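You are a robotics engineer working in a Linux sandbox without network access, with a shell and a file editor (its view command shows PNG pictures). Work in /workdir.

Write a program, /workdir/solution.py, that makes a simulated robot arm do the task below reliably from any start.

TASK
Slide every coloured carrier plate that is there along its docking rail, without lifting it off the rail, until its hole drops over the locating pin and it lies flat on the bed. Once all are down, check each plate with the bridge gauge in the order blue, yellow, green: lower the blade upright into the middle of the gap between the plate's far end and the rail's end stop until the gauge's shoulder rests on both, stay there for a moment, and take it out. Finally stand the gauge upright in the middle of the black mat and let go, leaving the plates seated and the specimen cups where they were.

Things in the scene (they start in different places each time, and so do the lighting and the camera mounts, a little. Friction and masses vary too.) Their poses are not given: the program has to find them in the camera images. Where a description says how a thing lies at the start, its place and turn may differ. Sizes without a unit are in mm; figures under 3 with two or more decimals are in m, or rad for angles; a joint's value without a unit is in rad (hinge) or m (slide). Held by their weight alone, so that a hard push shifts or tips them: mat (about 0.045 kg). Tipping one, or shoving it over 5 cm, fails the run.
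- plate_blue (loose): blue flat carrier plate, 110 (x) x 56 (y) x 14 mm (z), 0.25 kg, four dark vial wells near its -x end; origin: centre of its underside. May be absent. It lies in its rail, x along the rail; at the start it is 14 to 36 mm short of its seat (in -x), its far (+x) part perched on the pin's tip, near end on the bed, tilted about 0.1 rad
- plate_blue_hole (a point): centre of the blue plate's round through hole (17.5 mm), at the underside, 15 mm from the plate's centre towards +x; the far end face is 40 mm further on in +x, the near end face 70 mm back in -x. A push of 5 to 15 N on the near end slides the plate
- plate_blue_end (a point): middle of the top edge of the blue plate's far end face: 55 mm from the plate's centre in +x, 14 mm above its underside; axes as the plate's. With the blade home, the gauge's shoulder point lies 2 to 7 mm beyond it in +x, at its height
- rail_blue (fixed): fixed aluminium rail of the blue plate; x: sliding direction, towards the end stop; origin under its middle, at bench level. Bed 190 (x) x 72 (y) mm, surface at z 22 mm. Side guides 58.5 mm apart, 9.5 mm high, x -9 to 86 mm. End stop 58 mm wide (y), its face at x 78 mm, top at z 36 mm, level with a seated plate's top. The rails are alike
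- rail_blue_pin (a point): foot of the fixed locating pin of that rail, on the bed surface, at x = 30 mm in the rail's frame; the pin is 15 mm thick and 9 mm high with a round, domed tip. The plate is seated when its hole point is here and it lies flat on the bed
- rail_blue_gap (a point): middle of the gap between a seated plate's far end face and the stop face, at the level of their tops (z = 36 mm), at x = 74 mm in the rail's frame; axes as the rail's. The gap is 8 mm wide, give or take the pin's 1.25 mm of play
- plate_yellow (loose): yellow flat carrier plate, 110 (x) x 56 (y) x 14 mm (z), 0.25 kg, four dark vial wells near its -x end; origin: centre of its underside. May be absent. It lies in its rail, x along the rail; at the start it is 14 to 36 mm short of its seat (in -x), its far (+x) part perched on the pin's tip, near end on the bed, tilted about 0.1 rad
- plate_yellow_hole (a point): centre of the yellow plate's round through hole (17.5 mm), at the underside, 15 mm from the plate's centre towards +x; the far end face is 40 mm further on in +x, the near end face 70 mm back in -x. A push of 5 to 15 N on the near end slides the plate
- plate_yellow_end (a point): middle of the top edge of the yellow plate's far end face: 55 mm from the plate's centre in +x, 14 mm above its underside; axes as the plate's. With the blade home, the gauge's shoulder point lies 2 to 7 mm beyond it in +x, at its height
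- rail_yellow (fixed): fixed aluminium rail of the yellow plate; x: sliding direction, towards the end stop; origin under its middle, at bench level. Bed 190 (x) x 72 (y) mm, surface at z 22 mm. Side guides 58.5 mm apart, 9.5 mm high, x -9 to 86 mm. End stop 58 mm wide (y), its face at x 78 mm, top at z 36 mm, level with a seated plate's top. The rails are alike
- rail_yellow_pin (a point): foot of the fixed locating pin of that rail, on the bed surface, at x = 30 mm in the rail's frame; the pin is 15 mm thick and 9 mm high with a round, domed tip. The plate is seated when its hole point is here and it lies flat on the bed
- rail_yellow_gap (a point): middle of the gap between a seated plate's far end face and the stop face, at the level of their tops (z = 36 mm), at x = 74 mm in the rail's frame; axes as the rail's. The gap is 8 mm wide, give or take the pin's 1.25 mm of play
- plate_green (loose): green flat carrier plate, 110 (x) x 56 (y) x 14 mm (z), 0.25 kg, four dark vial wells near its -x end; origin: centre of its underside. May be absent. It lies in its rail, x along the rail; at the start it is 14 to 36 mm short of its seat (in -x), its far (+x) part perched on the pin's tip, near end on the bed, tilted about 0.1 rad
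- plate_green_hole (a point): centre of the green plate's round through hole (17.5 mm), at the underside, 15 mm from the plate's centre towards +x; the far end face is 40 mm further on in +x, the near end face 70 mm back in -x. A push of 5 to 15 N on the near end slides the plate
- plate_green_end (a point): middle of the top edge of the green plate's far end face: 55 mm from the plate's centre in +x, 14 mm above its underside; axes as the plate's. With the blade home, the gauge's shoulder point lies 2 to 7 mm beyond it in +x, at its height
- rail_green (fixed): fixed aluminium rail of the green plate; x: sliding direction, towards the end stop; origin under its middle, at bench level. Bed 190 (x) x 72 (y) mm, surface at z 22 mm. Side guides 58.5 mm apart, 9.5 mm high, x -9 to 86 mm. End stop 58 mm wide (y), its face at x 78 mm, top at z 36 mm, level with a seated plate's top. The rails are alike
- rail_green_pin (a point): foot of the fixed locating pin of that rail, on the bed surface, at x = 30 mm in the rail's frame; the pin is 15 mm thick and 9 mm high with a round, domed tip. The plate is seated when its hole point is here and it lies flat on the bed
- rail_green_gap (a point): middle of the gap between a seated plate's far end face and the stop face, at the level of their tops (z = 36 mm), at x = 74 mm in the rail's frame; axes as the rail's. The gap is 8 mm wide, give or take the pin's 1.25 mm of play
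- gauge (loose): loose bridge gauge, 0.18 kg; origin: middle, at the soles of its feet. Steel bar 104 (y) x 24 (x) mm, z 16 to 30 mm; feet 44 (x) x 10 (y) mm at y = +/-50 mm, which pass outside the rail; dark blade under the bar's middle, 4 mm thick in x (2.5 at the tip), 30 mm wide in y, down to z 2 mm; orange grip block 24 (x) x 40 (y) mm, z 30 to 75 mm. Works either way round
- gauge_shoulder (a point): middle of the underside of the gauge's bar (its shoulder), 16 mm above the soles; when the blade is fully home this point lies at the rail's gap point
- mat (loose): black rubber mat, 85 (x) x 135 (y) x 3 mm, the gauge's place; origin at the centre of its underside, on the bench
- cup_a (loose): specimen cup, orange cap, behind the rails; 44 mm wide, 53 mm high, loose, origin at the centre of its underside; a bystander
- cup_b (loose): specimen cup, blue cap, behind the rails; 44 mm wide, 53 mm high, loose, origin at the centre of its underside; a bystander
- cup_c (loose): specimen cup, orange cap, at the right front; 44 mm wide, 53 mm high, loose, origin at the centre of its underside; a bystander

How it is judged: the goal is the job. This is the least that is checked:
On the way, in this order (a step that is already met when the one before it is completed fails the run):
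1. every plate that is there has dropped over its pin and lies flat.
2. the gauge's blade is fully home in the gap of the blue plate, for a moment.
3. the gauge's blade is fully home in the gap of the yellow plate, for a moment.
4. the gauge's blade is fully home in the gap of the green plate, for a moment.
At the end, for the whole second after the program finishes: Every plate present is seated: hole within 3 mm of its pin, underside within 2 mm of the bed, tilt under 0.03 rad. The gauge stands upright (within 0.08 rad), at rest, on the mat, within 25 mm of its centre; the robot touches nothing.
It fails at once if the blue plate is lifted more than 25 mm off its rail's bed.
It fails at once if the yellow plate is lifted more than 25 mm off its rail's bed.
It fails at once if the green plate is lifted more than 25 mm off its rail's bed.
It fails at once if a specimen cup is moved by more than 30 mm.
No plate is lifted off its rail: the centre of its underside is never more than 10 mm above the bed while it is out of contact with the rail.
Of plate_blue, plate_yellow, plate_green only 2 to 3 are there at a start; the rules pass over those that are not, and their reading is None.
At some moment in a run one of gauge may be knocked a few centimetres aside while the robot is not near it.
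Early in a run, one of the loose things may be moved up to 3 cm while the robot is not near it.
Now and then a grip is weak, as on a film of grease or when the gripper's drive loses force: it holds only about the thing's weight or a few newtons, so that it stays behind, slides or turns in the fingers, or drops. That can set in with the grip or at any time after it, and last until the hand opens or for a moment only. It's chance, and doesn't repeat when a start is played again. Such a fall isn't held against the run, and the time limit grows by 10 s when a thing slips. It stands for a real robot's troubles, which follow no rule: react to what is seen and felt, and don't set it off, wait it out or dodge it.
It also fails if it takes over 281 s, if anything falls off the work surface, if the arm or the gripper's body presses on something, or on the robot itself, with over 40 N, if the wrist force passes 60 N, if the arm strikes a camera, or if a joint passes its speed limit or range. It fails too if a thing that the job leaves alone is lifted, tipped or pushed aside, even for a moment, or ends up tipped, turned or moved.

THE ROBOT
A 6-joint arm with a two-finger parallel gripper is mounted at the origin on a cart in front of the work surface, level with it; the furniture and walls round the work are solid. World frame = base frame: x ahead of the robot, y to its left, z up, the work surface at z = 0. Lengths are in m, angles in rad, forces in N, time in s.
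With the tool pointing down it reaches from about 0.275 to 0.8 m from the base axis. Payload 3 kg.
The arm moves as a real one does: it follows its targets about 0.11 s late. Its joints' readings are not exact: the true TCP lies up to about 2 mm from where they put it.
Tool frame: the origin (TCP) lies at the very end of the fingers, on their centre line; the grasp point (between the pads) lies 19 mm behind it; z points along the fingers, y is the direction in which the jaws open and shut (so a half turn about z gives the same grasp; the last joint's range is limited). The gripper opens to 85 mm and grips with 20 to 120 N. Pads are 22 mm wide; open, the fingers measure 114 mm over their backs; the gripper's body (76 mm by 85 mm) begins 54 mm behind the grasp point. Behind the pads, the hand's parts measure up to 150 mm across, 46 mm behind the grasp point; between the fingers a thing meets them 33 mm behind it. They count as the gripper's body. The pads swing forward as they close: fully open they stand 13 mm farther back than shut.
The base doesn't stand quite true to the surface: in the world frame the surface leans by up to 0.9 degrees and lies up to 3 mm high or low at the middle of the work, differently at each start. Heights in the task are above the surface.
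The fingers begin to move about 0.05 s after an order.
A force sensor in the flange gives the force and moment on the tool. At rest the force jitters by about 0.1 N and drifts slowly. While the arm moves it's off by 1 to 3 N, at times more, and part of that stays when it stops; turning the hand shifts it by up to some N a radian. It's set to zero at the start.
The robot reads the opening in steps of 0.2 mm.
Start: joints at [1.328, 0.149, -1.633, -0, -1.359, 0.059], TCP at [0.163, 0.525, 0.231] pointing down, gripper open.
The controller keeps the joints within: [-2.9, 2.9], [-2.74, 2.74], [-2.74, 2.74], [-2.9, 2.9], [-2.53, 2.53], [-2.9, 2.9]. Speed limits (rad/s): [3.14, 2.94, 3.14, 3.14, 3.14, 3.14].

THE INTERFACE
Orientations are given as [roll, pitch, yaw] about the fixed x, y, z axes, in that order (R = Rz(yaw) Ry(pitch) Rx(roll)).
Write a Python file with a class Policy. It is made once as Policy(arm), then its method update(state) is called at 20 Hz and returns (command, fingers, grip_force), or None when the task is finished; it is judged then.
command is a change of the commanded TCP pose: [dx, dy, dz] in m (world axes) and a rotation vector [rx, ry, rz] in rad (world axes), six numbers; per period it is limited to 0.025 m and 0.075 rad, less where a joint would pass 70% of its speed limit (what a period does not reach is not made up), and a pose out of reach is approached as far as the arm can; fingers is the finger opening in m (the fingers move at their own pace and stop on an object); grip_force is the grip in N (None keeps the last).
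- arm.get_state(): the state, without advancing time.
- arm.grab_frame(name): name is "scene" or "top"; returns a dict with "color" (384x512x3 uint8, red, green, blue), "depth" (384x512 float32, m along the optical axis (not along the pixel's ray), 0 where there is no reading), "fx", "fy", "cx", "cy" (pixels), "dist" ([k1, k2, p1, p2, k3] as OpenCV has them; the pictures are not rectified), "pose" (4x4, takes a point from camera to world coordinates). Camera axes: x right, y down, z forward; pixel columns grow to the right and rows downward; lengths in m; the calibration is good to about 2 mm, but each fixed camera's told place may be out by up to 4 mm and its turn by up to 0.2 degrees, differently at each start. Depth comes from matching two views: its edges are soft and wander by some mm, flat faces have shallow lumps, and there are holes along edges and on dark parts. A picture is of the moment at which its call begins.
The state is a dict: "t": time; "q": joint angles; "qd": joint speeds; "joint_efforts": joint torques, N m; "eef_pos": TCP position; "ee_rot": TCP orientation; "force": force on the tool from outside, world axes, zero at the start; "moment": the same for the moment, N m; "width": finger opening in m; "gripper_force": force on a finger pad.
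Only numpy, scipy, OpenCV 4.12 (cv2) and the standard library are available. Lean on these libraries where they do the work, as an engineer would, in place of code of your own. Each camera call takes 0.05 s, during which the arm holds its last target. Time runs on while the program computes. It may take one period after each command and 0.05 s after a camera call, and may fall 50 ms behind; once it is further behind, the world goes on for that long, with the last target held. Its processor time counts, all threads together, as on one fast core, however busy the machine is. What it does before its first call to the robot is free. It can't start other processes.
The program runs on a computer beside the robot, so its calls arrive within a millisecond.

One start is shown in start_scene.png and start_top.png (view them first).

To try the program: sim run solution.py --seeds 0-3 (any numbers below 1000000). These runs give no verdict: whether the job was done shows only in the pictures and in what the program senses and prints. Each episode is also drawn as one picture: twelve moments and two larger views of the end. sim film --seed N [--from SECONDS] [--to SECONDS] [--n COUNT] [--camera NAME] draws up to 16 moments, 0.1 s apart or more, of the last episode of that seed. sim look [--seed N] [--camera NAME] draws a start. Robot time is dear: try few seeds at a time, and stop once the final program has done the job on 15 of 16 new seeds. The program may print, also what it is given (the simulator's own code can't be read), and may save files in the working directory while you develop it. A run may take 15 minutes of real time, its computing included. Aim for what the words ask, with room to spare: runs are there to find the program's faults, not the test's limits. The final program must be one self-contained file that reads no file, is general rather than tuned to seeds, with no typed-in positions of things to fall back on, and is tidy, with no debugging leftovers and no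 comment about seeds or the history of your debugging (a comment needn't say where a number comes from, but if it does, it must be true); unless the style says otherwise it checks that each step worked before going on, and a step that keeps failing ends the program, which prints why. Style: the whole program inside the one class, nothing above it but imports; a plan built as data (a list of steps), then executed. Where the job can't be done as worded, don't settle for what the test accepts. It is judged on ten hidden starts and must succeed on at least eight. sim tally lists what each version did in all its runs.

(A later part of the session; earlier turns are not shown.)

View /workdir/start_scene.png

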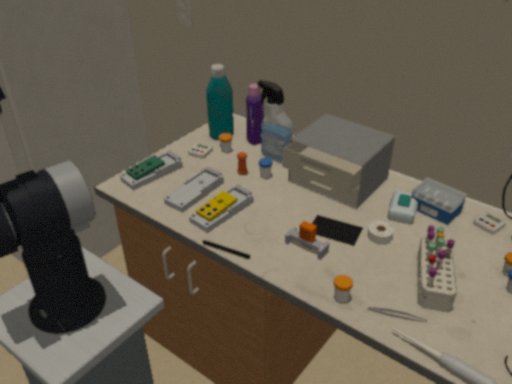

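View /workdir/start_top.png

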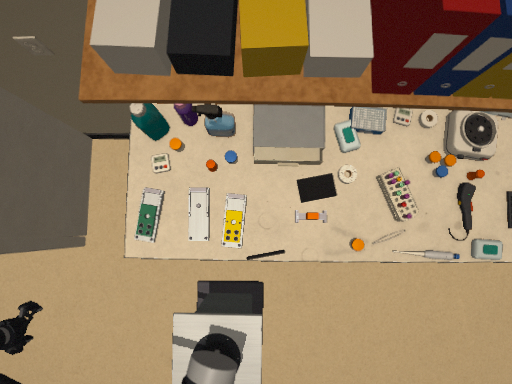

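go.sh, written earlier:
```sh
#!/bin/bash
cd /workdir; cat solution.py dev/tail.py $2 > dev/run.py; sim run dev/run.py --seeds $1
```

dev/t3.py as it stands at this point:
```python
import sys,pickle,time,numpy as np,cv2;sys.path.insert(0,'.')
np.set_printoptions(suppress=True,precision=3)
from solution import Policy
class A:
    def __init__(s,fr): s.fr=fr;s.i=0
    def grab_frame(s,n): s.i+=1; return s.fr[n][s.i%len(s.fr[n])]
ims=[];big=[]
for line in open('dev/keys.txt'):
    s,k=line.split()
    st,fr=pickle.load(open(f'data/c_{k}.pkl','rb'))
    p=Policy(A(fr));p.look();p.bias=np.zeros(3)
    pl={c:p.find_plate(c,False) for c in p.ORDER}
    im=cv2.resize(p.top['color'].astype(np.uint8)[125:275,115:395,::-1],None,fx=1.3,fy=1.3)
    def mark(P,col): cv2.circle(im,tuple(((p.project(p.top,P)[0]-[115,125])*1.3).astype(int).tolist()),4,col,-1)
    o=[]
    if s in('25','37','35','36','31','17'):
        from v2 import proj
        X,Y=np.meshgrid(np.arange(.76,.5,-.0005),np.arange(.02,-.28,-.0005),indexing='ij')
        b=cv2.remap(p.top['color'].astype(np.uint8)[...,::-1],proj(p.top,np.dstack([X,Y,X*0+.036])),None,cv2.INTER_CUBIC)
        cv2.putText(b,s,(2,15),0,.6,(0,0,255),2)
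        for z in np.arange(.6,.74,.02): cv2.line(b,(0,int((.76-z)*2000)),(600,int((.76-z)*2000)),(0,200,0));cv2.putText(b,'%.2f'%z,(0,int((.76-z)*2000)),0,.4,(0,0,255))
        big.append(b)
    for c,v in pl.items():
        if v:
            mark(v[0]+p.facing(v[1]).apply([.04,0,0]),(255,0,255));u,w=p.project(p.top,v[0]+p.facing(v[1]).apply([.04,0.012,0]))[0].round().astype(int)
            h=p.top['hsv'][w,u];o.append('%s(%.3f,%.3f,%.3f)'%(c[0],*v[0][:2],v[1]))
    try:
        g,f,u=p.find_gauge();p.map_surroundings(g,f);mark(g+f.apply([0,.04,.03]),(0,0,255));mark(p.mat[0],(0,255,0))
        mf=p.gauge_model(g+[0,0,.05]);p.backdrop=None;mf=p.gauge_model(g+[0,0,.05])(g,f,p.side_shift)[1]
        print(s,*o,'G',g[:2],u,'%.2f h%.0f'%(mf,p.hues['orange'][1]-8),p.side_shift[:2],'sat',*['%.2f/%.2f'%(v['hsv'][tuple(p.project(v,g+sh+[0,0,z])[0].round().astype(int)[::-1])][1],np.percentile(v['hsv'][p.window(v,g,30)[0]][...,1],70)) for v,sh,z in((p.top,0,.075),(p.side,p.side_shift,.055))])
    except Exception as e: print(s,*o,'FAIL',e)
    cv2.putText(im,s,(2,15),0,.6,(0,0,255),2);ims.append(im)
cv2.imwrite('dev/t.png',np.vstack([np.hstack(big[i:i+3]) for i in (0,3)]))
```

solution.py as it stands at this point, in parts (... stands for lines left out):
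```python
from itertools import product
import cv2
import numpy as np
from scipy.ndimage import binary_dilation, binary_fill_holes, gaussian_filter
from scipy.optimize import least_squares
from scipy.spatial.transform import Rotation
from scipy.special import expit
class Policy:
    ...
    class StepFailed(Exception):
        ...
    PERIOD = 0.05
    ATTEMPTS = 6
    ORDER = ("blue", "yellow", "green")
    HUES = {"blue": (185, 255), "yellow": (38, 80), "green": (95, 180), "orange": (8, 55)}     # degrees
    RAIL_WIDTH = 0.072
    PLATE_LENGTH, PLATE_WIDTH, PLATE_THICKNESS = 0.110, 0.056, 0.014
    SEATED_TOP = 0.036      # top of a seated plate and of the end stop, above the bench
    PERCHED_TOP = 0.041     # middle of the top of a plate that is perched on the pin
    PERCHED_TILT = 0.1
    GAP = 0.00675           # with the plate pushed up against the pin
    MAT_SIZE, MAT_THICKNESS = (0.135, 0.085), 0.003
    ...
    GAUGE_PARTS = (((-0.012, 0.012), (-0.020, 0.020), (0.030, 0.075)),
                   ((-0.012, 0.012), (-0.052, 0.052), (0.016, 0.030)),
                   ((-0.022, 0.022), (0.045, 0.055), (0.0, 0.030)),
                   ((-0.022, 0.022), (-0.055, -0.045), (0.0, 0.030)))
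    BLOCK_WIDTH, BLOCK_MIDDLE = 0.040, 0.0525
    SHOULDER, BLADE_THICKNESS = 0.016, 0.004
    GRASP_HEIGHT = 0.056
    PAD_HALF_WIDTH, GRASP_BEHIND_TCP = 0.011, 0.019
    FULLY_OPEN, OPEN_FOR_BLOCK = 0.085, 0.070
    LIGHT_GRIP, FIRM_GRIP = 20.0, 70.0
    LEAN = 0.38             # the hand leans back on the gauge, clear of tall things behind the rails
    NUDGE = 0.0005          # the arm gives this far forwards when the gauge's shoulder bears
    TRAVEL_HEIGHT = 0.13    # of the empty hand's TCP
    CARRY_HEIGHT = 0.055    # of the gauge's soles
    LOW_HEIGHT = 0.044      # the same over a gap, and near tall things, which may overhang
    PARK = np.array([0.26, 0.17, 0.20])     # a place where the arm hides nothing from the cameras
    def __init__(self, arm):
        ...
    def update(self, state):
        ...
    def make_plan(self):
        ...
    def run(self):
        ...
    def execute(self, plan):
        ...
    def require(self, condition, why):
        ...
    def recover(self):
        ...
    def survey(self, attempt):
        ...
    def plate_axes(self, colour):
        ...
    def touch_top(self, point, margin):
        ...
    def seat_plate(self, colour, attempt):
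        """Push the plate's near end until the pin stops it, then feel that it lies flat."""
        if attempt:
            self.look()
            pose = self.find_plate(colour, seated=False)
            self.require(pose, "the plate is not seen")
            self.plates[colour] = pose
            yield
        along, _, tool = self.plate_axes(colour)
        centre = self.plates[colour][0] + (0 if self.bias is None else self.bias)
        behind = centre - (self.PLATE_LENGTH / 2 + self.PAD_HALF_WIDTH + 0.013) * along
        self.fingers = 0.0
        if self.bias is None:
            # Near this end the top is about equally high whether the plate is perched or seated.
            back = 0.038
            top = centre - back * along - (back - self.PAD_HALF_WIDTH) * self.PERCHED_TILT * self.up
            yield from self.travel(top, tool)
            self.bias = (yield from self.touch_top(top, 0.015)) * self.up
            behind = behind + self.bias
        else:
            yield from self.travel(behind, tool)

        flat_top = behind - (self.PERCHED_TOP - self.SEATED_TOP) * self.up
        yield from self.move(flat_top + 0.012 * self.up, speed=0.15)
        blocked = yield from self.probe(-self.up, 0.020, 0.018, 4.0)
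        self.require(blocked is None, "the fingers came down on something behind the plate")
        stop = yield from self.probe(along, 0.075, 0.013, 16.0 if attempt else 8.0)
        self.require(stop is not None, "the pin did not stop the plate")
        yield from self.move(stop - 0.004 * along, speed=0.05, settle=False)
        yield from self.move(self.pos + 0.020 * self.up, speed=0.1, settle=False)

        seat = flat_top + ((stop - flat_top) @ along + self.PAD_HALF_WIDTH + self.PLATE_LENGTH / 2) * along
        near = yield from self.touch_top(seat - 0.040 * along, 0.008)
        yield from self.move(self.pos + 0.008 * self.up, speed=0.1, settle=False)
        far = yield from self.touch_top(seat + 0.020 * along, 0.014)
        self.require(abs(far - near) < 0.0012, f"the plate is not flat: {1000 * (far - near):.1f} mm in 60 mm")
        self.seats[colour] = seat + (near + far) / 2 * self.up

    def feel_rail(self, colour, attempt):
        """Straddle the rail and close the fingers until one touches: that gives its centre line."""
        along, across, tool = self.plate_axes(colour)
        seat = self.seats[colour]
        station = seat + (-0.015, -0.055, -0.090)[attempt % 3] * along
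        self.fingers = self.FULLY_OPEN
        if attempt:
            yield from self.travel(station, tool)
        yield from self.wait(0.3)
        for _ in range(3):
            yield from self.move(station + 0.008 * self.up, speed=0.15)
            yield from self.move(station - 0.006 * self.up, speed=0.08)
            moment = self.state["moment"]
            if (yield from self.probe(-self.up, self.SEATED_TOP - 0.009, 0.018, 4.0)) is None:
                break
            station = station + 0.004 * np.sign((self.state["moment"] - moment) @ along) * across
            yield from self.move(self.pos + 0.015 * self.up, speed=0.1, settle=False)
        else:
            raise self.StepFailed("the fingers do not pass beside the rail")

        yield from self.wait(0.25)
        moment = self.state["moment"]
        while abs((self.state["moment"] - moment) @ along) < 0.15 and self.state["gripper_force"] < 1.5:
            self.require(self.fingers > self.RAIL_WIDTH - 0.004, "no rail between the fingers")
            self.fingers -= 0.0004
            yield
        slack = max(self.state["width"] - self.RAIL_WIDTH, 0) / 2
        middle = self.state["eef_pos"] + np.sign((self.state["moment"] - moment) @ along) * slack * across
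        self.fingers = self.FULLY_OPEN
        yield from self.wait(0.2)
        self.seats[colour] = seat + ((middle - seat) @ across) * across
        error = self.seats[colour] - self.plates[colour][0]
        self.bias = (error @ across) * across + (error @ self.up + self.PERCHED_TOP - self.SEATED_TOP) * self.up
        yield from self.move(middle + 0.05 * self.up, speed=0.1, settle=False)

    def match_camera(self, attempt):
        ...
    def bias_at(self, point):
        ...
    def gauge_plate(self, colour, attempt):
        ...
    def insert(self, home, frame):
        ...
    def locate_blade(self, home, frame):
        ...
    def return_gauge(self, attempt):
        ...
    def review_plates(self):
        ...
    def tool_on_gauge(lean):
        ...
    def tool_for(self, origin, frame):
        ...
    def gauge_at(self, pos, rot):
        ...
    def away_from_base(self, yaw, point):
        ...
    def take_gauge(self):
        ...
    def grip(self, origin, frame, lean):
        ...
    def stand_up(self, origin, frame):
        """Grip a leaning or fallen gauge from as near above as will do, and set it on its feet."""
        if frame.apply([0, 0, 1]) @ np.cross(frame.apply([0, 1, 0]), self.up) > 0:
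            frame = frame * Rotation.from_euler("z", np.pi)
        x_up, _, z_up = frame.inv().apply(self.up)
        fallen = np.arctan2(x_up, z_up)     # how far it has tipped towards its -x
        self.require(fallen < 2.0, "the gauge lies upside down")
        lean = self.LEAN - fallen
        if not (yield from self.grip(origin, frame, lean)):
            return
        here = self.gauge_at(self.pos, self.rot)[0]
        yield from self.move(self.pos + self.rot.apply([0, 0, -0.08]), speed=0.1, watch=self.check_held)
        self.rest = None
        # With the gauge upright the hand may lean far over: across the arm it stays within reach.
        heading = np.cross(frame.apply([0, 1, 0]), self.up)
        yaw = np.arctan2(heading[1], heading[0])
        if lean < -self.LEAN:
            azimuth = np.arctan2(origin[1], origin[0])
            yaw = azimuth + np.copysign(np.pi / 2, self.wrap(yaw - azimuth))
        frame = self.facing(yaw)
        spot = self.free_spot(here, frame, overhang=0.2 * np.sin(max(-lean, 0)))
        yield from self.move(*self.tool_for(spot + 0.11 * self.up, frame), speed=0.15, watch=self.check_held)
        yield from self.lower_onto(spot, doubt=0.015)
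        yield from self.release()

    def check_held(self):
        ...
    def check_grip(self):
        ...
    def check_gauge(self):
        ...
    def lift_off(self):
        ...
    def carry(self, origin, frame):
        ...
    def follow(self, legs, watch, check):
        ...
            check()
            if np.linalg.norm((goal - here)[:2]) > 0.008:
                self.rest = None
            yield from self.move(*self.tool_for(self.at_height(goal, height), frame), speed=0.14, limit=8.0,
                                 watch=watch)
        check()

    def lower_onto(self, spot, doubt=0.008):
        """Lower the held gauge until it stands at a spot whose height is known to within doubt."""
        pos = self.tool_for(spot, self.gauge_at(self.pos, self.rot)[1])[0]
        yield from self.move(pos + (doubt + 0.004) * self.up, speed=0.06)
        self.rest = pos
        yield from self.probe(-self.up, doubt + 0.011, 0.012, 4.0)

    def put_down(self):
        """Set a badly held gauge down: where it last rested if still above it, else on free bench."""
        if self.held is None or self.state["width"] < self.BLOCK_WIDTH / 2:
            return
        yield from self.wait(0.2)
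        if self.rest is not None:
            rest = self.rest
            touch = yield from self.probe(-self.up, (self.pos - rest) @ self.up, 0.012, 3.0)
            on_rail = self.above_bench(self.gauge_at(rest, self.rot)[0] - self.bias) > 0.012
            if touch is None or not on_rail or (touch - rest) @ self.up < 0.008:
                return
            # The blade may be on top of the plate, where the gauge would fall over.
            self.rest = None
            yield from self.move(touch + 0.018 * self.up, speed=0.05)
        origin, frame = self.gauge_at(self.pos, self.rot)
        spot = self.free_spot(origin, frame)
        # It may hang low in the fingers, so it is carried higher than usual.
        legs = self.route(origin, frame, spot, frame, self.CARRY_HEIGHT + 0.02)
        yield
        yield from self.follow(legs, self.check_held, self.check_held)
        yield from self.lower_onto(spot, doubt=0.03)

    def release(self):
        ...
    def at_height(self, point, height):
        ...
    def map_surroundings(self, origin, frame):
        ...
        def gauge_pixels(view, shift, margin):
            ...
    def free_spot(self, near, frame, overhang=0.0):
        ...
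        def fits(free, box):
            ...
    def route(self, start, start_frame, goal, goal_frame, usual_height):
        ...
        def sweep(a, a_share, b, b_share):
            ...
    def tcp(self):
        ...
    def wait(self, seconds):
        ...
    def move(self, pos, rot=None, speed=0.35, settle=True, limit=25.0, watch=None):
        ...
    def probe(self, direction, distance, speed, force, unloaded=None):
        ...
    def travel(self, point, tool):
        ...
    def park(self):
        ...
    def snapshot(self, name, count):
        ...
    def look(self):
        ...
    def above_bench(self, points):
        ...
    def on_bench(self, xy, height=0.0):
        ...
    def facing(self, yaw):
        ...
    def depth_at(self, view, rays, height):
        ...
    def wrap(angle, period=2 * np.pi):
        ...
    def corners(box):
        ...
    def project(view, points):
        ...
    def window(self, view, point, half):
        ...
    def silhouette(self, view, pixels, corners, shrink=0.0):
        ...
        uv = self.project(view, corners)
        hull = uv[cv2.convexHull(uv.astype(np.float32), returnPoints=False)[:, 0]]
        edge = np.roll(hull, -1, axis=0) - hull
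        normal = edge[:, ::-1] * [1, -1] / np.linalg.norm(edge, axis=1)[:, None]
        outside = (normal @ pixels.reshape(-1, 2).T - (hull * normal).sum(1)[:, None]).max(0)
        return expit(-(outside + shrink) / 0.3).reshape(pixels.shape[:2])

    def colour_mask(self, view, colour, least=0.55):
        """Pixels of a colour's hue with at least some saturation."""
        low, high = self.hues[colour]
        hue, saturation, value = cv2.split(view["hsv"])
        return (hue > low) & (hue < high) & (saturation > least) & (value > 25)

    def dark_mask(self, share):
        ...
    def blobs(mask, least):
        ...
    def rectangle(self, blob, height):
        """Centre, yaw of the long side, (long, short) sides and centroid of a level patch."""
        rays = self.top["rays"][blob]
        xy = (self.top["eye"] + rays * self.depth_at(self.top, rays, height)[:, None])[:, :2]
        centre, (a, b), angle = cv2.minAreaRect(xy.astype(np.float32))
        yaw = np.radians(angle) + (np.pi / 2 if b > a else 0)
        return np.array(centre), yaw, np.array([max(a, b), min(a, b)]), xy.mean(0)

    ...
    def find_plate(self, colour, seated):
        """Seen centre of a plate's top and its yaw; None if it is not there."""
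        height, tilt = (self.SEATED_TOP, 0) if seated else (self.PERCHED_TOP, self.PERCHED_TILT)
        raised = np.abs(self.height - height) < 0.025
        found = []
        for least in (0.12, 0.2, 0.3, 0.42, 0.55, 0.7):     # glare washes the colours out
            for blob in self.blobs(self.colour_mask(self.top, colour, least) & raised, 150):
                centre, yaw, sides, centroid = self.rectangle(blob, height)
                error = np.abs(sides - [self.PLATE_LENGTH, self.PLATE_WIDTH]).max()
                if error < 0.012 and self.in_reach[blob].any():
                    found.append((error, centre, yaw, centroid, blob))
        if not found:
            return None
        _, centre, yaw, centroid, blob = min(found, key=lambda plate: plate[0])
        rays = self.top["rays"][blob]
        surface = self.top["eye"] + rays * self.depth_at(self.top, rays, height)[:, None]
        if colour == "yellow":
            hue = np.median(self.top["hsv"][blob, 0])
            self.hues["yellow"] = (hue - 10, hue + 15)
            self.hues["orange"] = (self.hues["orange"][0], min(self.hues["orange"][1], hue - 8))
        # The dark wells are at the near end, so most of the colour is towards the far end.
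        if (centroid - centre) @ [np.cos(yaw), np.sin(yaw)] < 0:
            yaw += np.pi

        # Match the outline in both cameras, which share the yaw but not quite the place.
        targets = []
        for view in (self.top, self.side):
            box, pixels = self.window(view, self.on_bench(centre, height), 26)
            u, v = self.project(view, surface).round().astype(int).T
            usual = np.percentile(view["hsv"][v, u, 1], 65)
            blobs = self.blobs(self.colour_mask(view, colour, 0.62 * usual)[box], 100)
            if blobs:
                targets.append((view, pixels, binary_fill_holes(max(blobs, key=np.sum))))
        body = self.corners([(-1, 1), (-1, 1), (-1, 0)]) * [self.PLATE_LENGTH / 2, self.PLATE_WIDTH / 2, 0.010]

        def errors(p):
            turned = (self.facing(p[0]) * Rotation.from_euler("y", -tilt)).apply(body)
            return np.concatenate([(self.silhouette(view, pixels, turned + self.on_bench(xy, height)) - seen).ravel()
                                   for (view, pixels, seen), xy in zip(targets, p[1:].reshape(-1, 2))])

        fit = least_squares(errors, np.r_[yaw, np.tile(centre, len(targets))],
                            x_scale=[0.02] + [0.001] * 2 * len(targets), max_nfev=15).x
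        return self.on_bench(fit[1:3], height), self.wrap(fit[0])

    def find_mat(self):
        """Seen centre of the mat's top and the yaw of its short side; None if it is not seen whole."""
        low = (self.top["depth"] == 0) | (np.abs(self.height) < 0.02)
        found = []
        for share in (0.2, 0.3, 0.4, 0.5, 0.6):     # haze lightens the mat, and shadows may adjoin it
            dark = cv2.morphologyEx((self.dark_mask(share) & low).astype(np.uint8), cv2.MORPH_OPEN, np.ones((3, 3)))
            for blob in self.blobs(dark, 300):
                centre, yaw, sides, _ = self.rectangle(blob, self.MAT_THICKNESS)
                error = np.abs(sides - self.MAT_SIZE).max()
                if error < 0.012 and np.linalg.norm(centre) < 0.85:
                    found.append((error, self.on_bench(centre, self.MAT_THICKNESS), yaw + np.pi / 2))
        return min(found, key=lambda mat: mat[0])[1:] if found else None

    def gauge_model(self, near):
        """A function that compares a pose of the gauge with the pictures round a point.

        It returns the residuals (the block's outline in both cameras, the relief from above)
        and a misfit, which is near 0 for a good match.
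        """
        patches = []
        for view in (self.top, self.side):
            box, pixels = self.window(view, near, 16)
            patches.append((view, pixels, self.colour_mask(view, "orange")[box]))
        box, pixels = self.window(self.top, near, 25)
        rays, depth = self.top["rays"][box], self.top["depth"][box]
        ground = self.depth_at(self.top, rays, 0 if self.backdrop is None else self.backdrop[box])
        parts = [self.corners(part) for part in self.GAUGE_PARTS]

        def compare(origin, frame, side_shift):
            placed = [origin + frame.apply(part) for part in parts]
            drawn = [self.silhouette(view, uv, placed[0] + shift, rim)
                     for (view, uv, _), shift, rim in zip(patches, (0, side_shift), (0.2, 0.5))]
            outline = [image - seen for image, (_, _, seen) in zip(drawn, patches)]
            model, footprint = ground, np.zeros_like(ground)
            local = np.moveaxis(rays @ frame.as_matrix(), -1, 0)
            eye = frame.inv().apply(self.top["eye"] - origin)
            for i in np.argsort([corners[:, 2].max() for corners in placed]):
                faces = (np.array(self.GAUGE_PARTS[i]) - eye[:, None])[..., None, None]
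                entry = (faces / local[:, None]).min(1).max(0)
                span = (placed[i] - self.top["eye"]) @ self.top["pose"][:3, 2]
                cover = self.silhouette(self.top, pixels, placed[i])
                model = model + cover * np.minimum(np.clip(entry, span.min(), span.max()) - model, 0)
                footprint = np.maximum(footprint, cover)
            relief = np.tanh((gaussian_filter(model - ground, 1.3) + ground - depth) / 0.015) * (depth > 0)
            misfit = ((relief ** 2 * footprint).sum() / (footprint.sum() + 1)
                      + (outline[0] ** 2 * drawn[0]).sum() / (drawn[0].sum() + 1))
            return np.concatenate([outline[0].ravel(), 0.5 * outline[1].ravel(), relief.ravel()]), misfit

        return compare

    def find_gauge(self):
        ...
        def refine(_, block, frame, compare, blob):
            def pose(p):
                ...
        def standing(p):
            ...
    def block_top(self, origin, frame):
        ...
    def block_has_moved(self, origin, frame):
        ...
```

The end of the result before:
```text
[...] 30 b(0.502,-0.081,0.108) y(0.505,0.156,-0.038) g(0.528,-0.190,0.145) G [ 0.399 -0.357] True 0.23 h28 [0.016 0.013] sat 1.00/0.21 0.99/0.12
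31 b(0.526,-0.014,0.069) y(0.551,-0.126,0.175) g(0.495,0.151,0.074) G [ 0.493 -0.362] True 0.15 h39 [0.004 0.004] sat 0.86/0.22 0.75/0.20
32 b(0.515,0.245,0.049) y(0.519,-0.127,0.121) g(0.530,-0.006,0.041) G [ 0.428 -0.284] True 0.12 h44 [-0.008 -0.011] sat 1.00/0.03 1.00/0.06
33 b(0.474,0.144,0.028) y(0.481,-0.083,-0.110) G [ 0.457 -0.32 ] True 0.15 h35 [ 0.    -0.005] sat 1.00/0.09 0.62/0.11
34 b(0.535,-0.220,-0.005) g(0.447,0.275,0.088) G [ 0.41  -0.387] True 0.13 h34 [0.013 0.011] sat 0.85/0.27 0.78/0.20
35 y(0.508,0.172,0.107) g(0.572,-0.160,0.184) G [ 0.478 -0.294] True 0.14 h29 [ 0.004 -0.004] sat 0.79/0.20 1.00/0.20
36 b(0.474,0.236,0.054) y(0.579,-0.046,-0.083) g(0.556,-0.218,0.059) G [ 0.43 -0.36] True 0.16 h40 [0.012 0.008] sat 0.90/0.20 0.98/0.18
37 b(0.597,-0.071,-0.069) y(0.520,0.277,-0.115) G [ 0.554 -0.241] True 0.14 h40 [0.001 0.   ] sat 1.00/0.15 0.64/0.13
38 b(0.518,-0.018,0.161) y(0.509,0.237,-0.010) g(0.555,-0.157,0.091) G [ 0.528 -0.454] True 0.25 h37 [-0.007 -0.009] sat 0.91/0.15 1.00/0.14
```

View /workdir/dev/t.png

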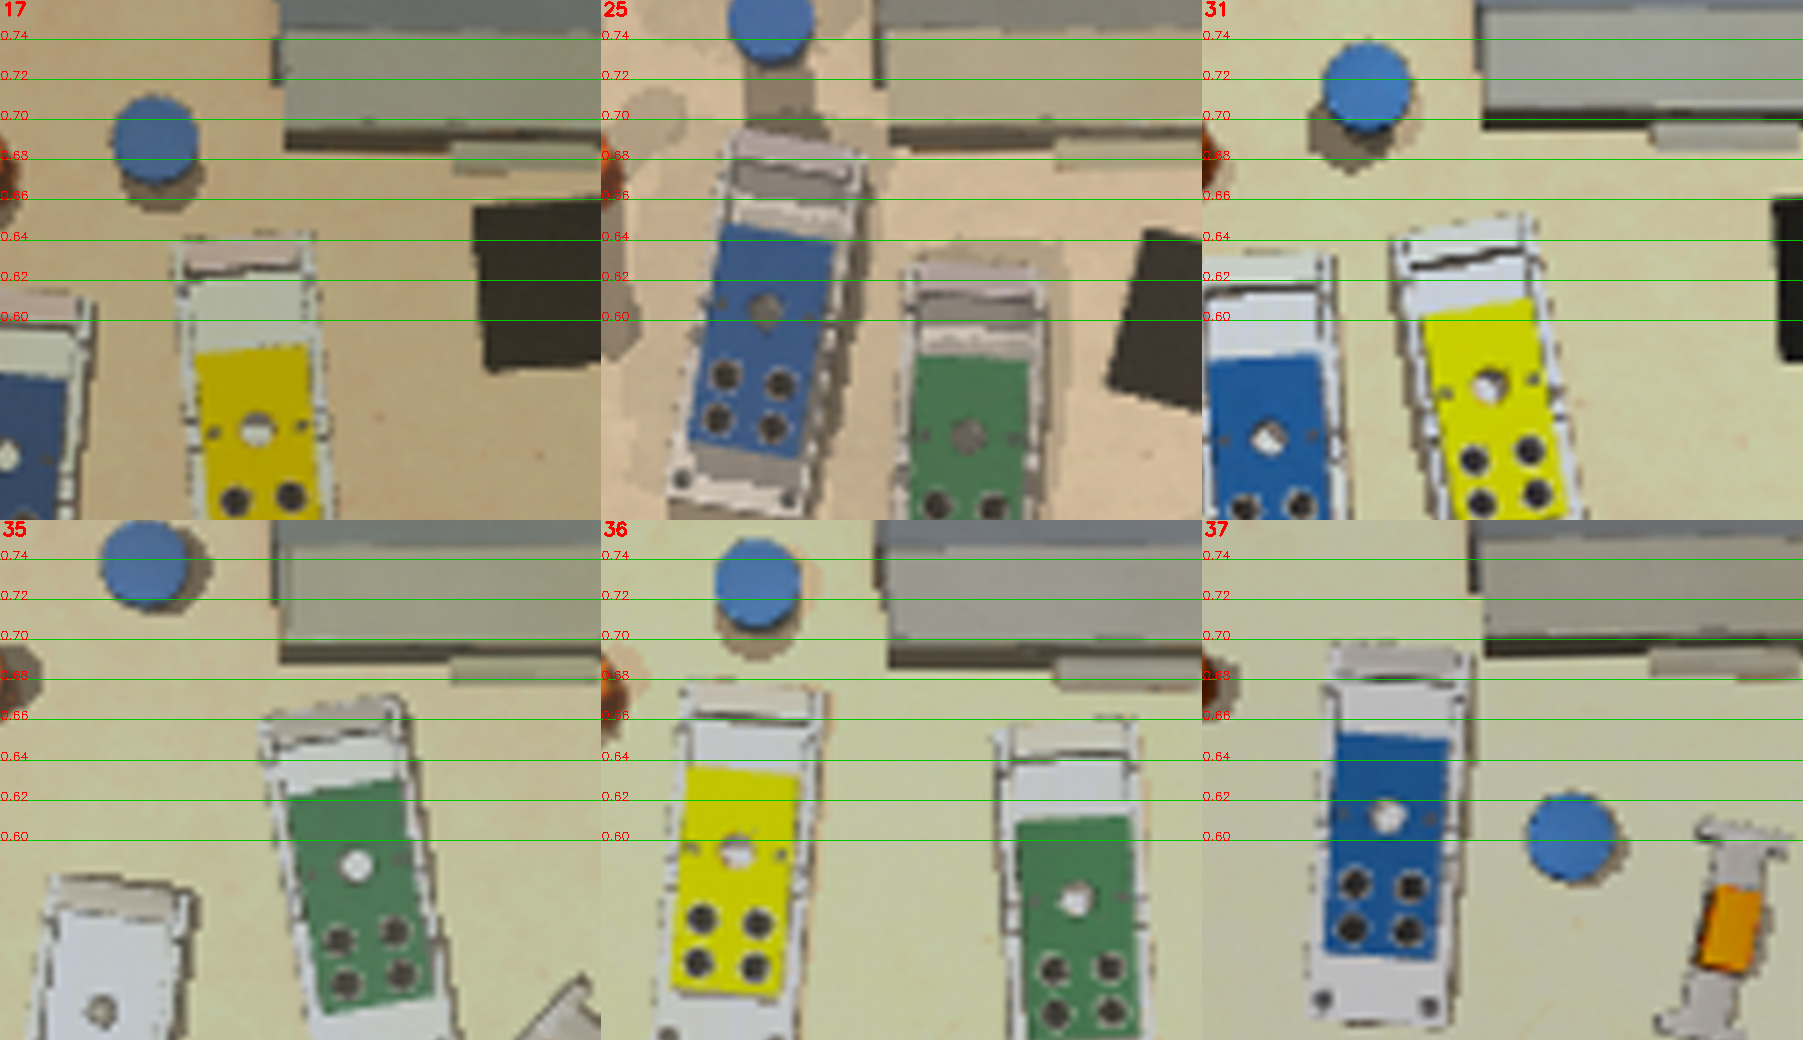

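```bash
cd /workdir; sed -i 's/colour, least=0.55/colour, least=0.5/' solution.py; cat > dev/t4.py <<'E'
import sys,pickle,numpy as np;sys.path.insert(0,'.')
from solution import Policy
class A:
    def __init__(s,fr): s.fr=fr;s.i=0
    def grab_frame(s,n): s.i+=1; return s.fr[n][s.i%len(s.fr[n])]
src=open('solution.py').read();ns={};exec(src.replace("for view in (self.top, self.side):\n            box, pixels = self.window(view, self.on_bench","for view in self.use:\n            box, pixels = self.window(view, self.on_bench"),ns)
D=[]
for line in open('dev/keys.txt'):
    s,k=line.split();st,fr=pickle.load(open(f'data/c_{k}.pkl','rb'))
    p=ns['Policy'](A(fr));p.look()
    for c in p.ORDER:
        y=[]
        for p.use in((p.top,p.side),(p.top,),(p.side,)):
            r=p.find_plate(c,False)
            if r: y.append(r[1])
        if y:
            D.append(y[1]-y[2])
            if abs(D[-1])>.025: print(s,c,np.round(y,3))
print(np.mean(D),np.std(D))
E
OMP_NUM_THREADS=1 python3 dev/t4.py; dev/go.sh 25,37,30 | grep -v "plate: done\|sides: done"
```

```text
9 blue [0.082 0.077 0.12 ]
10 blue [0.008 0.005 0.047]
12 blue [-0.056 -0.057 -0.018]
13 blue [-0.162 -0.157 -0.21 ]
15 blue [ 0.02   0.022 -0.006]
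16 blue [0.047 0.045 0.074]
16 yellow [-0.176 -0.163 -0.216]
19 green [-0.049 -0.051 -0.013]
21 green [0.179 0.172 0.207]
24 yellow [0.097 0.086 0.124]
24 green [0.168 0.159 0.189]
26 blue [0.111 0.107 0.154]
26 yellow [ 0.006 -0.001  0.047]
26 green [0.173 0.168 0.21 ]
29 blue [-0.13  -0.12  -0.183]
29 green [0.17  0.165 0.201]
seed 25: ran (95.33 s, 1.48 s of it while the program computed)
  peaks (forces smoothed over 0.04 s; joint_speed as a share of its limit): {'wrist_N': 21.44, 'joint_speed': 0.28}
  printed:
    0.4 s: find the plates: done
          [45.5] blue dyaw 0.024 felt-seen [ 4.58 -0.08  6.15]
          [45.5] green dyaw -0.007 felt-seen [ 4.8  -0.39  6.03]
    45.9 s: match the camera to the seated plates: done
          [45.9] gauge [ 439.31 -324.69   -3.45] [-0.01 -0.   -1.11] True mat [ 593.41 -310.76   -2.25]
          [53.8] route [([0.59, -0.07], 0.055), ([0.68, -0.07], 0.044)]
          [64.4] probe z hit rel [0.4  0.33 0.32] F [-1.8  1.   7.5] 72
          [64.7] probe z hit rel [0.41 0.33 0.32] F [-1.9  1.   6.9] 72
          [66.8] probe x hit rel [2.68 0.96 5.56] F [-6.1  1.5 -1.4] 71
          [70.9] probe z hit rel [ 0.17  0.19 -0.  ] F [-1.   1.4  6.6] 72
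          [71.8] probe z hit rel [ 0.29  0.19 -0.05] F [-2.4  1.2 16.3] 73
          [72.8] end rel [ 0.29  0.19 -0.05] F [-2.3  1.1 16.5] 73
          [72.8] route [([0.59, -0.07], 0.044), ([0.59, -0.16], 0.055), ([0.61, -0.16], 0.055)]
          [81.4] probe z hit rel [ 0.29 -0.06  0.15] F [-1.5  1.7  8.9] 73
          [81.7] probe z hit rel [ 0.32 -0.07  0.16] F [-1.4  1.8  8. ] 73
          [82.7] end rel [ 0.32 -0.07  0.16] F [-1.4  1.6  8. ] 73
          [82.7] route [([0.58, -0.29], 0.055)]
          [93.4] gauge [ 582.7  -291.2    -5.25] [-0.01  0.01 -0.23] True mat [ 578.94 -291.2    -2.21]
    94.0 s: stand the gauge on the mat: done
    94.0 s: job done
    key 48461
seed 37: ran (101.99 s, 1.64 s of it while the program computed)
  peaks (forces smoothed over 0.04 s; joint_speed as a share of its limit): {'wrist_N': 21.53, 'joint_speed': 0.34}
  printed:
    0.5 s: find the plates: done
          [44.4] yellow dyaw 0.050 felt-seen [-1.48 -3.62 -0.18]
          [44.4] blue dyaw 0.014 felt-seen [-2.89 -3.49  0.47]
    44.8 s: match the camera to the seated plates: done
          [44.8] gauge [ 553.54 -240.85   -0.45] [-0.   -0.01 -1.75] True mat [ 504.69 -357.53    4.12]
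          [53.6] route [([0.61, -0.08], 0.066), ([0.67, -0.08], 0.044)]
          [63.7] probe z hit rel [ 0.08  0.59 -0.03] F [-2.7  2.5  9.6] 71
          [63.9] probe z hit rel [ 0.08  0.59 -0.03] F [-2.5  2.4  9.3] 71
          [66.0] probe x hit rel [0.41 0.47 2.7 ] F [-1.6  2.2 -3.3] 70
          [70.1] probe z hit rel [0.22 0.88 0.02] F [1.  2.2 5.3] 71
          [70.9] probe z hit rel [0.66 0.89 0.01] F [0.4 1.6 9.3] 71
          [71.9] end rel [0.68 0.89 0.01] F [0.5 1.  8.4] 71
          [71.9] route [([0.61, -0.08], 0.044), ([0.61, 0.26], 0.055)]
          [82.3] probe z hit rel [-0.19  0.65 -0.08] F [1.3 2.6 6.7] 72
          [82.6] probe z hit rel [-0.16  0.66 -0.07] F [1.3 2.4 5.1] 71
          [83.6] end rel [-0.15  0.66 -0.07] F [1.3 2.4 5.2] 71
          [83.6] route [([0.49, -0.37], 0.055)]
          [100.0] gauge [ 491.84 -366.25    1.26] [-0.01  0.   -0.04] True mat [ 490.16 -366.89    4.28]
    100.6 s: stand the gauge on the mat: done
    100.6 s: job done
    key 49241
seed 30: ran (123.58 s, 1.88 s of it while the program computed)
  peaks (forces smoothed over 0.04 s; joint_speed as a share of its limit): {'wrist_N': 25.02, 'joint_speed': 0.39}
  printed:
    0.5 s: find the plates: done
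          [64.9] yellow dyaw 0.028 felt-seen [4.82 0.7  9.67]
          [64.9] blue dyaw 0.012 felt-seen [4.65 1.   9.24]
          [64.9] green dyaw -0.001 felt-seen [4.66 0.99 9.1 ]
    65.4 s: match the camera to the seated plates: done
          [65.4] gauge [ 399.08 -356.88   -9.85] [-0.01 -0.01 -0.07] True mat [ 510.69 -379.6    -5.64]
          [73.5] route [([0.58, -0.07], 0.055)]
          [82.7] probe z hit rel [0.35 0.01 0.66] F [-0.3  1.1  9.8] 72
          [83.0] probe z hit rel [ 0.39 -0.01  0.67] F [-0.3  1.   8.6] 72
          [85.3] probe x hit rel [ 3.03 -0.52  5.52] F [-4.1  0.3 -2. ] 71
          [89.4] probe z hit rel [ 0.24  0.02 -0.01] F [-0.7  0.8 10.1] 72
          [89.6] probe z hit rel [ 0.3 -0.   0. ] F [-0.7  0.8  8.5] 72
          [90.6] end rel [ 0.3  0.  -0. ] F [-0.7  0.8  8.3] 72
          [90.6] route [([0.6, 0.15], 0.055)]
          [98.3] probe z hit rel [-0.07  0.67 -0.15] F [-0.3  0.7  9.1] 72
          [98.6] probe z hit rel [-0.01  0.68 -0.13] F [0.3 1.1 6.9] 72
          [99.6] end rel [-0.01  0.68 -0.13] F [0.4 1.5 6.8] 72
          [99.6] route [([0.62, -0.18], 0.055)]
          [108.4] probe z hit rel [0.22 0.2  0.04] F [-0.2  2.1  9.5] 72
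          [108.7] probe z hit rel [ 0.17 -0.08  0.05] F [1.3 2.2 8. ] 72
          [109.7] end rel [ 0.17 -0.08  0.05] F [1.2 2.  8.1] 72
          [109.7] route [([0.5, -0.36], 0.055)]
          [121.6] gauge [ 493.67 -361.82   -8.95] [-0.01 -0.01 -0.22] True mat [ 491.13 -359.95   -5.99]
    122.3 s: stand the gauge on the mat: done
    122.3 s: job done
    key 43890
seed 25 drawn, picture: /workdir/pics/film_51_25.png
seed 30 drawn, picture: /workdir/pics/film_51_30.png
seed 37 drawn, picture: /workdir/pics/film_51_37.png
3 run
Traceback (most recent call last):
  File "/workdir/dev/t4.py", line 14, in <module>
    r=p.find_plate(c,False)
  File "<string>", line 834, in find_plate
  File "<string>", line 831, in errors
ValueError: need at least one array to concatenate
```

```bash
cd /workdir; python3 - <<'E'
s=open('solution.py').read()
def rep(a,b):
    global s
    assert s.count(a)==1,(s.count(a),a)
    s=s.replace(a,b)
def block(a,b,new):
    global s
    i=s.index(a);j=s.index(b,i);s=s[:i]+new+s[j:]
rep('''        rays = self.top["rays"][blob]
        surface = self.top["eye"] + rays * self.depth_at(self.top, rays, height)[:, None]
''','')
block('        # Match the outline in both','    def find_mat','''        box, pixels = self.window(self.top, self.on_bench(centre, height), 26)
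        seen = binary_fill_holes(blob[box])
        body = self.corners([(-1, 1), (-1, 1), (-1, 0)]) * [self.PLATE_LENGTH / 2, self.PLATE_WIDTH / 2, 0.010]

        def outline_errors(p):
            placed = self.on_bench(p[:2], height) + (self.facing(p[2]) * Rotation.from_euler("y", -tilt)).apply(body)
            return (self.silhouette(self.top, pixels, placed) - seen).ravel()

        fit = least_squares(outline_errors, np.r_[centre, yaw], x_scale=[0.001, 0.001, 0.02], max_nfev=15).x
        return self.on_bench(fit[:2], height), self.wrap(fit[2])

''')
rep('''        if self.bias is None:
            # Near this end''','''        if not self.seats:
            # Near this end''')
rep('''centre = self.plates[colour][0] + (0 if self.bias is None else self.bias)''','''centre = self.plates[colour][0] + (self.bias if self.seats else 0)''')
rep('self.touch_top(top, 0.015)','self.touch_top(top, 0.017)')
rep('''        station = seat + (-0.015, -0.055, -0.090)[attempt % 3] * along
''','''        tall = self.top["points"][self.in_reach & (self.height > 0.042)] + self.bias

        def crowded(place):
            beside = np.abs(np.abs((tall - place) @ across) - 0.055) < 0.012
            return np.sum(beside & (np.abs((tall - place) @ along) < 0.025)) > 2

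        station = sorted((seat - back * along for back in (0.015, 0.055, 0.090)), key=crowded)[attempt % 3]
''')
rep('''        if frame.apply([0, 0, 1]) @ np.cross(frame.apply([0, 1, 0]), self.up) > 0:
            frame = frame * Rotation.from_euler("z", np.pi)
''','''        # Take its x axis away from the side it has fallen to, or else away from the robot.
        heading = np.cross(frame.apply([0, 1, 0]), self.up)
        tipped = frame.apply([0, 0, 1]) @ heading
        if (tipped if abs(tipped) > 0.3 else -heading @ origin) > 0:
            frame, heading = frame * Rotation.from_euler("z", np.pi), -heading
''')
rep('''        heading = np.cross(frame.apply([0, 1, 0]), self.up)
        yaw = np.arctan2(heading[1], heading[0])''','''        yaw = np.arctan2(heading[1], heading[0])''')
block('    def lower_onto','    def put_down','''    def lower_onto(self, spot):
        """Lower the held gauge until it stands at a spot, even if it hangs low in the fingers."""
        pos = self.tool_for(spot, self.gauge_at(self.pos, self.rot)[1])[0]
        yield from self.move(pos + 0.030 * self.up, speed=0.06)
        self.rest = pos
        yield from self.probe(-self.up, 0.038, 0.015, 3.5)

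''')
rep('self.lower_onto(spot, doubt=0.015)','self.lower_onto(spot)')
rep('self.lower_onto(spot, doubt=0.03)','self.lower_onto(spot)')
open('solution.py','w').write(s)
E
sed -i '/^cv2.imwrite/d' dev/t3.py; OMP_NUM_THREADS=1 python3 dev/t3.py | cut -c1-110
m=plate:6; (cat solution.py dev/tail.py dev/drop.py; echo "MODE='${m%:*}'") > dev/drop_${m%:*}.py; sim run dev/drop_${m%:*}.py --seeds 6,17 | grep -v "probe z\|plate: done\|sides: done"
```

```text
9 b(0.529,-0.131,0.078) y(0.509,0.007,-0.173) g(0.514,0.118,-0.180) G [ 0.42  -0.277] True 0.17 h40 [-0.     0
10 b(0.511,0.111,0.013) g(0.493,0.294,0.030) G [ 0.486 -0.242] True 0.13 h29 [0.011 0.008] sat 0.89/0.28 0.75/
11 b(0.473,0.049,-0.124) y(0.503,-0.082,0.154) G [ 0.422 -0.407] True 0.26 h26 [-0.003 -0.003] sat 1.00/0.25 0
12 b(0.525,0.109,-0.058) y(0.512,-0.030,0.137) g(0.542,-0.168,-0.141) G [ 0.524 -0.419] True 0.30 h38 [ 0.002 
13 b(0.510,0.234,-0.154) y(0.481,-0.145,0.146) G [ 0.526 -0.448] True 0.17 h30 [0. 0.] sat 0.90/0.22 1.00/0.14
14 b(0.460,0.027,0.052) y(0.499,0.188,-0.024) g(0.551,-0.229,0.053) G [ 0.46  -0.346] True 0.16 h31 [0.003 0.0
15 b(0.430,0.137,0.021) y(0.518,-0.092,-0.013) G [ 0.448 -0.392] True 0.25 h42 [ 0.    -0.005] sat 0.70/0.12 0
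16 b(0.552,0.096,0.045) y(0.471,-0.012,-0.164) g(0.492,-0.122,-0.127) G [ 0.419 -0.31 ] True 0.13 h37 [0.005 0
17 b(0.517,0.021,-0.103) y(0.530,-0.110,0.091) G [ 0.501 -0.393] True 0.17 h28 [0.01  0.003] sat 0.91/0.33 1.0
18 y(0.476,0.053,-0.012) g(0.525,-0.087,0.154) G [ 0.413 -0.425] True 0.17 h29 [ 0.006 -0.004] sat 1.00/0.28 0
19 y(0.526,0.032,-0.078) g(0.546,-0.155,-0.018) G [ 0.423 -0.368] True 0.16 h33 [-0.006 -0.004] sat 0.98/0.26 
20 b(0.500,-0.183,-0.036) y(0.479,-0.028,0.069) G [ 0.413 -0.337] True 0.19 h26 [0.002 0.002] sat 0.84/0.26 0.
21 b(0.462,0.135,0.057) g(0.546,-0.145,0.174) G [ 0.429 -0.271] True 0.19 h35 [-0.004 -0.001] sat 0.99/0.22 0.
22 b(0.460,0.037,-0.027) y(0.561,-0.111,-0.161) g(0.492,0.282,-0.031) G [ 0.469 -0.382] True 0.19 h44 [-0.005 
23 y(0.538,-0.021,0.073) g(0.538,-0.163,-0.158) G [ 0.464 -0.29 ] True 0.14 h25 [-0.006 -0.002] sat 1.00/0.32 
24 b(0.508,-0.057,0.023) y(0.540,-0.236,0.088) g(0.451,0.270,0.157) G [ 0.396 -0.407] True 0.14 h43 [-0.002 -0
25 b(0.590,-0.059,-0.176) g(0.526,-0.163,-0.044) G [ 0.439 -0.325] True 0.19 h26 [0.003 0.002] sat 0.94/0.27 0
26 b(0.501,0.108,0.107) y(0.473,0.216,0.002) g(0.497,-0.127,0.172) G [ 0.428 -0.378] True 0.25 h36 [0.004 0.00
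27 b(0.496,0.092,0.155) y(0.558,-0.050,-0.075) g(0.481,0.224,0.129) G [ 0.435 -0.433] True 0.19 h31 [-0.015 -0
28 y(0.508,-0.051,0.019) g(0.462,0.128,0.114) G [ 0.477 -0.43 ] True 0.13 h33 [-0.005 -0.002] sat 1.00/0.18 0.
29 b(0.449,0.202,-0.135) g(0.521,-0.149,0.180) G [ 0.566 -0.316] True 0.11 h29 [ 0.014 -0.001] sat 1.00/0.29 1
30 b(0.501,-0.081,0.096) y(0.505,0.156,-0.032) g(0.528,-0.190,0.147) G [ 0.399 -0.357] True 0.23 h28 [0.016 0.
31 b(0.525,-0.014,0.060) y(0.551,-0.126,0.176) g(0.495,0.151,0.074) G [ 0.493 -0.362] True 0.14 h39 [0.003 0.0
32 b(0.515,0.245,0.055) y(0.519,-0.127,0.117) g(0.531,-0.005,0.041) G [ 0.428 -0.284] True 0.12 h44 [-0.008 -0
33 b(0.474,0.143,0.028) y(0.481,-0.084,-0.108) G [ 0.457 -0.32 ] True 0.15 h35 [ 0.    -0.005] sat 1.00/0.09 0
34 b(0.535,-0.220,0.011) g(0.447,0.275,0.088) G [ 0.41  -0.387] True 0.11 h34 [0.01 0.01] sat 0.85/0.27 0.74/0
35 y(0.508,0.172,0.108) g(0.572,-0.160,0.171) G [ 0.478 -0.294] True 0.12 h29 [ 0.004 -0.003] sat 0.79/0.20 1.
36 b(0.474,0.237,0.054) y(0.579,-0.046,-0.090) g(0.555,-0.218,0.069) G [ 0.43 -0.36] True 0.14 h40 [0.012 0.00
37 b(0.597,-0.071,-0.065) y(0.520,0.277,-0.117) G [ 0.554 -0.241] True 0.14 h40 [0.001 0.001] sat 1.00/0.15 0.
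38 b(0.518,-0.018,0.150) y(0.508,0.237,-0.027) g(0.555,-0.157,0.093) G [ 0.528 -0.454] True 0.23 h37 [-0.007 -
seed 6: ran (161.46 s, 2.26 s of it while the program computed)
  peaks (forces smoothed over 0.04 s; joint_speed as a share of its limit): {'wrist_N': 24.45, 'joint_speed': 0.39}
  printed:
    0.5 s: find the plates: done
          [63.8] green dyaw 0.020 felt-seen [ 2.42  0.38 -0.71]
          [63.8] yellow dyaw 0.008 felt-seen [ 0.71 -0.04 -0.75]
          [63.8] blue dyaw -0.008 felt-seen [ 0.91 -0.35 -1.03]
    64.2 s: match the camera to the seated plates: done
          [64.2] gauge [ 434.43 -279.06    3.92] [-0.01  0.   -1.64] True mat [ 614.13 -280.02    5.48]
          [72.8] route [([0.59, -0.14], 0.055)]
          [78.0] FORCED DROP [ 0.59 -0.14  0.1 ]
          [78.1] end rel [-30.05   0.37  35.98] F [ 2.2 -2.3  1.7] 0
    78.1 s: gauge the blue plate: the gauge has left the fingers
          [78.3] route [([0.53, -0.27], 0.075)]
    78.4 s: while recovering: the gauge has left the fingers
          [82.6] gauge [ 577.7  -145.92   50.56] [-0.89  1.52  2.43] False mat [ 614.13 -280.02    5.48]
    83.5 s: the gauge is not upright; standing it up
          [104.2] gauge [ 496.24 -255.13    3.46] [-0.01 -0.   -1.81] True mat [ 614.13 -280.02    5.48]
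          [112.4] route [([0.61, -0.14], 0.055)]
          [123.7] probe x hit rel [0.2 0.2 2.6] F [-2.2 -2.7 -0.8] 70
          [129.0] end rel [0.18 0.03 0.02] F [-0.2 -2.5 10.2] 72
          [129.0] route [([0.58, -0.01], 0.055)]
          [137.1] end rel [ 0.28  0.42 -0.09] F [ 0.3 -3.8  8.2] 72
          [137.1] route [([0.61, 0.14], 0.055)]
          [145.3] end rel [ 0.26  0.75 -0.28] F [ 0.2 -3.7  8.2] 72
          [145.3] route [([0.62, -0.28], 0.055)]
          [159.6] gauge [ 617.71 -280.21    2.46] [0.   0.01 0.29] True mat [ 614.13 -280.02    5.48]
    160.2 s: stand the gauge on the mat: done
    160.2 s: job done
    key 48626
seed 17: ran (132.49 s, 2.29 s of it while the program computed)
  peaks (forces smoothed over 0.04 s; joint_speed as a share of its limit): {'wrist_N': 23.59, 'joint_speed': 0.45}
  printed:
    0.4 s: find the plates: done
          [44.9] blue dyaw 0.007 felt-seen [ 5.17 -3.09  2.55]
          [44.9] yellow dyaw -0.014 felt-seen [ 6.05 -3.56  2.57]
    45.3 s: match the camera to the seated plates: done
          [45.3] gauge [ 469.39 -431.72   -6.08] [ 0.01 -0.   -0.25] True mat [ 623.94 -287.86   -0.66]
          [53.8] route [([0.57, 0.01], 0.067)]
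          [61.2] FORCED DROP [0.58 0.01 0.11]
          [61.3] end rel [-29.73   0.89  47.76] F [ 1.6 -0.4  1.4] 0
    61.3 s: gauge the blue plate: the gauge has left the fingers
          [61.5] route [([0.59, 0.12], 0.075)]
    61.6 s: while recovering: the gauge has left the fingers
          [65.3] gauge [554.81  17.73  49.29] [-2.54  1.52  0.42] False mat [ 623.77 -287.87   -0.66]
    66.3 s: the gauge is not upright; standing it up
          [86.9] gauge [557.7  111.66   1.06] [-0.   -0.01  1.59] True mat [ 623.77 -287.87   -0.66]
          [94.7] route [([0.6, 0.01], 0.055)]
          [105.5] probe x hit rel [ 0.81 -0.24  2.42] F [-0.5 -1.5 -1.2] 70
          [110.8] end rel [ 0.25 -0.05 -0.  ] F [ 0.2 -0.8  8.6] 72
          [110.8] route [([0.63, -0.1], 0.055)]
          [118.6] end rel [ 0.14 -0.46  0.13] F [ 0.8 -0.5  9.2] 72
          [118.6] route [([0.63, -0.29], 0.055)]
          [130.5] gauge [ 626.75 -288.11   -3.65] [ 0.01 -0.    0.07] True mat [ 623.77 -287.87   -0.66]
    131.1 s: stand the gauge on the mat: done
    131.1 s: job done
    key 47995
seed 6 drawn, picture: /workdir/pics/film_53_6.png
seed 17 drawn, picture: /workdir/pics/film_53_17.png
2 run
```

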